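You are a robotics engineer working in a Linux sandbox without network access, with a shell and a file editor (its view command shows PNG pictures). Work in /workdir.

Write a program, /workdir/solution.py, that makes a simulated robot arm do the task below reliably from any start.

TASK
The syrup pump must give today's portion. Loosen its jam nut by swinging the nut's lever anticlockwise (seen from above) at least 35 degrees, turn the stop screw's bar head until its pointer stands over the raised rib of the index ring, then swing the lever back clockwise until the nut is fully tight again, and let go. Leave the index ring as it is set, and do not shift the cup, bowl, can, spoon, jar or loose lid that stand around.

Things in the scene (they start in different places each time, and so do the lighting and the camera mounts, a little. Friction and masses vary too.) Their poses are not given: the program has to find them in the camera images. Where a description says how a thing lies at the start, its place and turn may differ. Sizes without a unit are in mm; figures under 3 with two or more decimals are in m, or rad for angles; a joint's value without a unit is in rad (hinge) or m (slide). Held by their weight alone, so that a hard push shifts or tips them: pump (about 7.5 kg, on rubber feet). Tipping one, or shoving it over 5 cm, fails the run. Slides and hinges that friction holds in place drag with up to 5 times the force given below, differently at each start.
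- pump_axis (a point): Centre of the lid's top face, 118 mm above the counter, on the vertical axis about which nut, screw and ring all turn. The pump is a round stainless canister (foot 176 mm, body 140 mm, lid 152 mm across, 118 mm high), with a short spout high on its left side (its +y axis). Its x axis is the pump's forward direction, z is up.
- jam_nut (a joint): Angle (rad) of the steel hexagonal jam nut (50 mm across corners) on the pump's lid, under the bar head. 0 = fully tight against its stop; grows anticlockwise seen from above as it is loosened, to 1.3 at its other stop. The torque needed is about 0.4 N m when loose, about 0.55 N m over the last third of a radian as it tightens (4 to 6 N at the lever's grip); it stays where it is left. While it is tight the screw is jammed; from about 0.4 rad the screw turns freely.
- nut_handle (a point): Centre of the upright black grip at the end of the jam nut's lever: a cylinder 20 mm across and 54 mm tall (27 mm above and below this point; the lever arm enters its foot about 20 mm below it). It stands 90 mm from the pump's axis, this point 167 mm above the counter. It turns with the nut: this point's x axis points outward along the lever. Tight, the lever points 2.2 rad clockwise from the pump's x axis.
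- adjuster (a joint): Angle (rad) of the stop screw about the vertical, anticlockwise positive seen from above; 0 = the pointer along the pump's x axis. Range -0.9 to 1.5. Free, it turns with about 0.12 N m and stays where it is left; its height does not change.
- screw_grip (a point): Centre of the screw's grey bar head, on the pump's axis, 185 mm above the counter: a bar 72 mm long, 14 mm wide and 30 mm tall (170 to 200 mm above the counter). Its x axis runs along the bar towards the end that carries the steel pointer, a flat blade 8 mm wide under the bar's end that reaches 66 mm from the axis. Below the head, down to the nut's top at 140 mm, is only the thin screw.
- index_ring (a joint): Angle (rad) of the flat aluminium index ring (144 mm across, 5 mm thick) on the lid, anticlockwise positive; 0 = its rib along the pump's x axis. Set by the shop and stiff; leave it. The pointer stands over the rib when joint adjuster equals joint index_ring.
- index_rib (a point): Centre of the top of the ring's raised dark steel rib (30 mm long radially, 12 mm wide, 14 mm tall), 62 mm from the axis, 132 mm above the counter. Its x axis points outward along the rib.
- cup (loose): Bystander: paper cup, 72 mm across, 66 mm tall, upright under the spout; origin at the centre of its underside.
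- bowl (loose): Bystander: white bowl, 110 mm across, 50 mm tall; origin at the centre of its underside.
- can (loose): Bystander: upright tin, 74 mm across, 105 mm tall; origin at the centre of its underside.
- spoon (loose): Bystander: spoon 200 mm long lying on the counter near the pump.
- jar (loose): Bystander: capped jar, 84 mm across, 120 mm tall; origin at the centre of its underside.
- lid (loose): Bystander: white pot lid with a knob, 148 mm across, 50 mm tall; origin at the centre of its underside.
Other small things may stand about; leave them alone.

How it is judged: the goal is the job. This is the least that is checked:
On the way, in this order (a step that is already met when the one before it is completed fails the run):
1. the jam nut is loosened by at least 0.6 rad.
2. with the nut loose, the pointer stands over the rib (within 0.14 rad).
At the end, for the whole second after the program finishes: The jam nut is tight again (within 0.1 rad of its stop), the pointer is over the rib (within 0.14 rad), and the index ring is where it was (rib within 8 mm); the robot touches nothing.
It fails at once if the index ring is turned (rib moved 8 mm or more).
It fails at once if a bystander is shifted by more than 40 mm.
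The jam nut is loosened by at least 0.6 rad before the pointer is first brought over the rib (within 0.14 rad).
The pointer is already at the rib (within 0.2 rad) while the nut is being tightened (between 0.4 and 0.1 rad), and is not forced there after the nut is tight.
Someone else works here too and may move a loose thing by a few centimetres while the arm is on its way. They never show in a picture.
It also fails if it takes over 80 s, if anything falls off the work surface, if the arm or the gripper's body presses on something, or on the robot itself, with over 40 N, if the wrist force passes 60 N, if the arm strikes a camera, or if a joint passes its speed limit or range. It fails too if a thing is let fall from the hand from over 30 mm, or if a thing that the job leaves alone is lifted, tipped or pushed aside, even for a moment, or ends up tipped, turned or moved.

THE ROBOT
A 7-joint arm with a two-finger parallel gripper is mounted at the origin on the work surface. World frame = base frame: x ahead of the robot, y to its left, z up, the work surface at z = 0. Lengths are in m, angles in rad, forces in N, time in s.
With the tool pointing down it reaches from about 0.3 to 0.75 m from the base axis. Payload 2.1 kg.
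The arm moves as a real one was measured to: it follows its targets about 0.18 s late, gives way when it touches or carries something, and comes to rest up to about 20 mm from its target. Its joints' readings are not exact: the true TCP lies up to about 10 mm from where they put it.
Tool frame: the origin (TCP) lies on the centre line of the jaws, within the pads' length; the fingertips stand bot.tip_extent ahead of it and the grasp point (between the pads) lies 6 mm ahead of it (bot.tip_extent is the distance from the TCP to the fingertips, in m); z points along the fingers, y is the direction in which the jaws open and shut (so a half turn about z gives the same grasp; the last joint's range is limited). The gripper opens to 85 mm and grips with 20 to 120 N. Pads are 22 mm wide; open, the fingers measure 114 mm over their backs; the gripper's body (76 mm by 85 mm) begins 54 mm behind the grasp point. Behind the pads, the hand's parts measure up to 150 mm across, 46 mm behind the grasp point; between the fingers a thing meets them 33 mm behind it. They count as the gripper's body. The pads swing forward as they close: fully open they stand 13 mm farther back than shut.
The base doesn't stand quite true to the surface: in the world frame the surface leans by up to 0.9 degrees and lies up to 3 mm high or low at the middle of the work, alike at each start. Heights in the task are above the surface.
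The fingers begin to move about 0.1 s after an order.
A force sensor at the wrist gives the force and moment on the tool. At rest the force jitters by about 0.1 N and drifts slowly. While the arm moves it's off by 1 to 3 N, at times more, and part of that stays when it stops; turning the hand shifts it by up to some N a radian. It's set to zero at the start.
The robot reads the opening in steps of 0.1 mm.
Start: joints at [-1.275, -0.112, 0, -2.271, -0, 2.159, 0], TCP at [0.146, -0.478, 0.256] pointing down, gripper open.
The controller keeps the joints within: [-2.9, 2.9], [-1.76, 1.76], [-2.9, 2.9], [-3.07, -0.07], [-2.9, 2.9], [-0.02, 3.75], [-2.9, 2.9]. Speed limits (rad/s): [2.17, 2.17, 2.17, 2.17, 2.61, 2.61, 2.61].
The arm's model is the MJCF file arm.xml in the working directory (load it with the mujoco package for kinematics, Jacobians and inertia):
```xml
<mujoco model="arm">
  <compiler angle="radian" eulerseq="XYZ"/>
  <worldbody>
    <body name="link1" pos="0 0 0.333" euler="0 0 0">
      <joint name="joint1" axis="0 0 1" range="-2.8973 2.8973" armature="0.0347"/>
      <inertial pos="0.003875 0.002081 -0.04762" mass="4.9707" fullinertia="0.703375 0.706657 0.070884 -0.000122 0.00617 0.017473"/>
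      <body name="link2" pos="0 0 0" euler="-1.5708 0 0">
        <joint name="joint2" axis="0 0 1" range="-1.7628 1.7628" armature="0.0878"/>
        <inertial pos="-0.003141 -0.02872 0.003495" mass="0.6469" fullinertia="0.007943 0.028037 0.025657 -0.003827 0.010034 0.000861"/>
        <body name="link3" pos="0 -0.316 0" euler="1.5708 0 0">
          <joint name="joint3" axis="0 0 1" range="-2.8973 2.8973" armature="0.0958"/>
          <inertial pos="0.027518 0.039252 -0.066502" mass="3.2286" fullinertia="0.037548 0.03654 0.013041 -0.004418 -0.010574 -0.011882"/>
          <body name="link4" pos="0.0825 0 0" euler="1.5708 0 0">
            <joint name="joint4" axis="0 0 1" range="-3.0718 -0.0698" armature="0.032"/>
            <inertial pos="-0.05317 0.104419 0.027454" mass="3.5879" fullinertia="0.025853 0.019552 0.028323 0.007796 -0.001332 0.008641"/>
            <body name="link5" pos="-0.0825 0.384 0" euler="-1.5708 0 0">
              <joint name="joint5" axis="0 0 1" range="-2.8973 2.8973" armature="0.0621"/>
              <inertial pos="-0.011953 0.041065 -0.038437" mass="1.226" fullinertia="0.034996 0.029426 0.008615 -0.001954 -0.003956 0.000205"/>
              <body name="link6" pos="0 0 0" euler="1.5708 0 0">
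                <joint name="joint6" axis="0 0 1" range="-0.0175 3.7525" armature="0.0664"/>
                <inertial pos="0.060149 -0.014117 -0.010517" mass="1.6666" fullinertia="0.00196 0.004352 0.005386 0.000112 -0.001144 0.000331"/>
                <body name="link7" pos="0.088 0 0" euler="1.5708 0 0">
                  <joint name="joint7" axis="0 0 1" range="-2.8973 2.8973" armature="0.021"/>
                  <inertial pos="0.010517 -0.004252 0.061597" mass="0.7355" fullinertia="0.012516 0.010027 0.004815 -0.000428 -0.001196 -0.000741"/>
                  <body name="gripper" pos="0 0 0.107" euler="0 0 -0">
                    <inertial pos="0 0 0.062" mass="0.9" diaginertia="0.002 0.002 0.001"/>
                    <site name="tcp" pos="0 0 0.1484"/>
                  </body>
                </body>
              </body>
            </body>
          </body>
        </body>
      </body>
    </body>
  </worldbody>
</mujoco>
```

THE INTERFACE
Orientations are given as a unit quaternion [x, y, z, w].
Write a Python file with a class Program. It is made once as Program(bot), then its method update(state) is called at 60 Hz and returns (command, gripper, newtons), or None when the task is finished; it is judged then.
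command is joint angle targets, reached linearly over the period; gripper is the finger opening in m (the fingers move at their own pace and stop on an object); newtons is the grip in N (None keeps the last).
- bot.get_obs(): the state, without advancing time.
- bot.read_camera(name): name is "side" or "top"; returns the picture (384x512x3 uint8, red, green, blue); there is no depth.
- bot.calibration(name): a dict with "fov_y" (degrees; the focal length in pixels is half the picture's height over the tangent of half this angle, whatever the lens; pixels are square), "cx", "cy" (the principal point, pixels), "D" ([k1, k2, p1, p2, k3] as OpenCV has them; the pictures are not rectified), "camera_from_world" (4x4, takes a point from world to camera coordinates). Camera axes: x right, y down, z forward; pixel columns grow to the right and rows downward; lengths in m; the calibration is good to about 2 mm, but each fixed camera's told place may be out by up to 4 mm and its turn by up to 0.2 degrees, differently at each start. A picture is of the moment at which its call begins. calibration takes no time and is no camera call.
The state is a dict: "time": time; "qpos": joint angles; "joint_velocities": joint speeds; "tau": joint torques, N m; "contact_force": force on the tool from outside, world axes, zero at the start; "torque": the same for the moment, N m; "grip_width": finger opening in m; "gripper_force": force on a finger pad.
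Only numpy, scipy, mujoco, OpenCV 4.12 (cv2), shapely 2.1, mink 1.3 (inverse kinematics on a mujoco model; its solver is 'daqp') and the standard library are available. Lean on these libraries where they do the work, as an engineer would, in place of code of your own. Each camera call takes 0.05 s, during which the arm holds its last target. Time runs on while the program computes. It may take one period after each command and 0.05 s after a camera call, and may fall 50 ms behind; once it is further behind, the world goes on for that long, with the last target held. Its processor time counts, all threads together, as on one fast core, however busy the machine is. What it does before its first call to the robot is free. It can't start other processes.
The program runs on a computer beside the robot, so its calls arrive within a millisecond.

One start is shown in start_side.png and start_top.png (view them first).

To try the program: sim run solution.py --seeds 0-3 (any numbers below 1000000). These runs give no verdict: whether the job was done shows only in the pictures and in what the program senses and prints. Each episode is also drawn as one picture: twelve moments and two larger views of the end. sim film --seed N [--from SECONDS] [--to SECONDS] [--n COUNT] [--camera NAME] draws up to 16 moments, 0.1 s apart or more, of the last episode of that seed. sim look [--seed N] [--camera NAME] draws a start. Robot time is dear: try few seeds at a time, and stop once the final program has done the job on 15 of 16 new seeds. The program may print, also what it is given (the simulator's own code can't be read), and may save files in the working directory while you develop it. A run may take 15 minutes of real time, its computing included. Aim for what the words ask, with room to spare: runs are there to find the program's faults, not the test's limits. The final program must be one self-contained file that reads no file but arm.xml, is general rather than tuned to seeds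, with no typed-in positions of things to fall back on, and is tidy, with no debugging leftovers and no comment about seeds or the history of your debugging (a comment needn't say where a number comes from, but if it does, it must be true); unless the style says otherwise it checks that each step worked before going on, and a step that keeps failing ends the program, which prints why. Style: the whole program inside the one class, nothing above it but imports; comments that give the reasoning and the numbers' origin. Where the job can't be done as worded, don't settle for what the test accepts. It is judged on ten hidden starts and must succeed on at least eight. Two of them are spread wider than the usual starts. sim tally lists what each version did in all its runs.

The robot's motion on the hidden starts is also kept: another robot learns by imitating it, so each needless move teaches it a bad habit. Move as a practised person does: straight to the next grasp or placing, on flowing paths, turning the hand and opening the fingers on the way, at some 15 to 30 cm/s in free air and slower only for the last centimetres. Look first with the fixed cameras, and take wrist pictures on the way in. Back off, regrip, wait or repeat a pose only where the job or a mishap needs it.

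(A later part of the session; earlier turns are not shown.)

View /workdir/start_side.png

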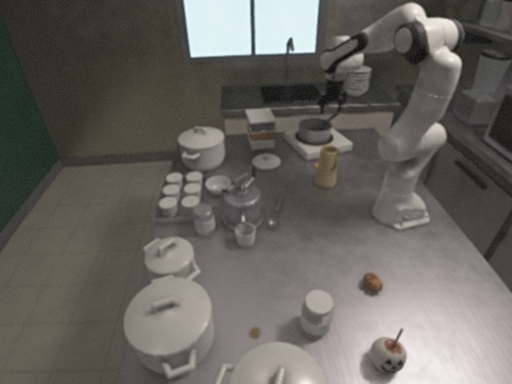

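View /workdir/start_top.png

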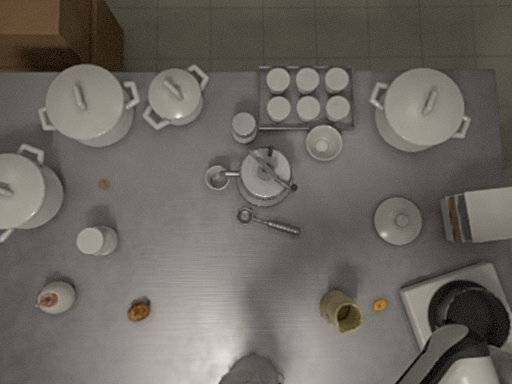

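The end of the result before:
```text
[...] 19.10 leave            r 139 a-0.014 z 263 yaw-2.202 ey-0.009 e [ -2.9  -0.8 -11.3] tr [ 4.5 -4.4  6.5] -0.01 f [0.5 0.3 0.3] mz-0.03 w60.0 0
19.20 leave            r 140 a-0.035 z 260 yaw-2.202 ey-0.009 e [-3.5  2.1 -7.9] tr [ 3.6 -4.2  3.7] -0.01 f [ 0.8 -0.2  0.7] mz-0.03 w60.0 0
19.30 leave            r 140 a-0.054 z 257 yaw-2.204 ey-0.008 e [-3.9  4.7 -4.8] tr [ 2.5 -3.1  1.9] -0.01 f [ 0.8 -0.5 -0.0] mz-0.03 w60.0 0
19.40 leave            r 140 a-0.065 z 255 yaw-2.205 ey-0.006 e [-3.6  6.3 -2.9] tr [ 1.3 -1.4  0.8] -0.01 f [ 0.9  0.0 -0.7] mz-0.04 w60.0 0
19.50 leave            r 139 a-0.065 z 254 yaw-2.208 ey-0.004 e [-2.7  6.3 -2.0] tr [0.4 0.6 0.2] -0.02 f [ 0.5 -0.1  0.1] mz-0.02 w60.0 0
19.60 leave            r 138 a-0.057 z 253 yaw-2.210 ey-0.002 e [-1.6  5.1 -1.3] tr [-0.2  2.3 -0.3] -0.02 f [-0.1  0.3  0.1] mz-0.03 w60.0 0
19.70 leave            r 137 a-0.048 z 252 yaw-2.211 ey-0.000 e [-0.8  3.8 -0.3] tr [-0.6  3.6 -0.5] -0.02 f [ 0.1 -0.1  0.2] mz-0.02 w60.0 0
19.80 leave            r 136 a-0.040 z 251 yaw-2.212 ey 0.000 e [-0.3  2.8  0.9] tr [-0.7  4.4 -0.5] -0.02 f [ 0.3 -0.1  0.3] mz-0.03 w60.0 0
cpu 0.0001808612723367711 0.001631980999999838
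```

View /workdir/pics/film_16_0.png

```bash
cd /workdir; cat > ident.py <<'E'
import pickle,numpy as np,cv2
L=pickle.load(open('logs/0.pkl','rb'))['log'][1:]
qc=np.array([l['qc'] for l in L]);q=np.array([l['q'] for l in L]);qd=np.array([l['qd'] for l in L]);free=np.array([l['ph'] in('reach','tobar','tolever','leave') for l in L])
e=np.roll(qc,1,0)-q;v=np.gradient(q,axis=0)*60;a=np.gradient(qd,axis=0)*60
for j in range(7):
    m=free&(abs(v[:,j])>.01);m[0]=0
    A=np.c_[v[:,j],np.sign(v[:,j]),a[:,j],np.ones(len(v))][m];x=np.linalg.lstsq(A,e[m,j],rcond=None)[0];print(j,m.sum(),x.round(4),np.std(A@x-e[m,j]).round(4))
im=np.full((1400,1800,3),255,np.uint8)
for j in range(7):
    cv2.line(im,(0,100+200*j),(1800,100+200*j),(200,200,200))
    for s,c in((e[:,j]-.18*v[:,j],(0,0,255)),(v[:,j]*.05,(255,0,0))):
        cv2.polylines(im,[np.c_[np.arange(len(s))*1.5,100+200*j-s*2000].astype(np.int32)],False,c)
cv2.imwrite('z.png',im)
E
python ident.py
```

View /workdir/z.png

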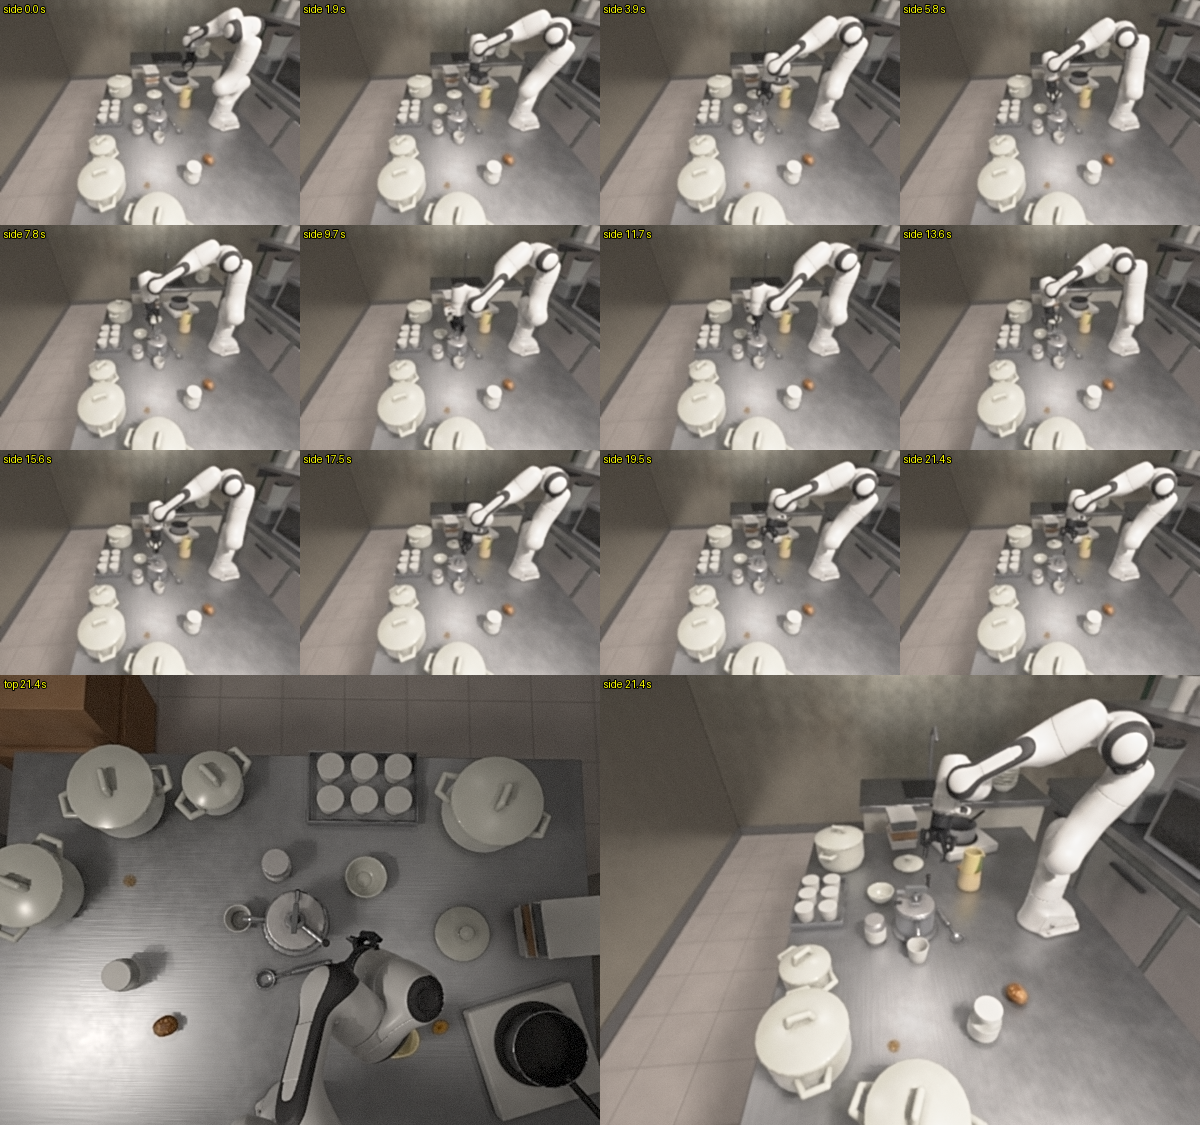

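```text
0 386 [ 0.1578  0.0096  0.0165 -0.0027] 0.0049
1 439 [ 0.175   0.0216  0.0259 -0.0106] 0.0113
2 40 [-0.1805  0.0011  0.0066  0.0023] 0.0024
3 477 [0.2141 0.0129 0.02   0.0012] 0.0143
4 336 [ 1.615e-01  1.750e-02  1.010e-02 -1.000e-04] 0.0028
5 417 [ 0.1745  0.017   0.0139 -0.0039] 0.0092
6 400 [ 0.1797  0.0226  0.0094 -0.0025] 0.0091
```

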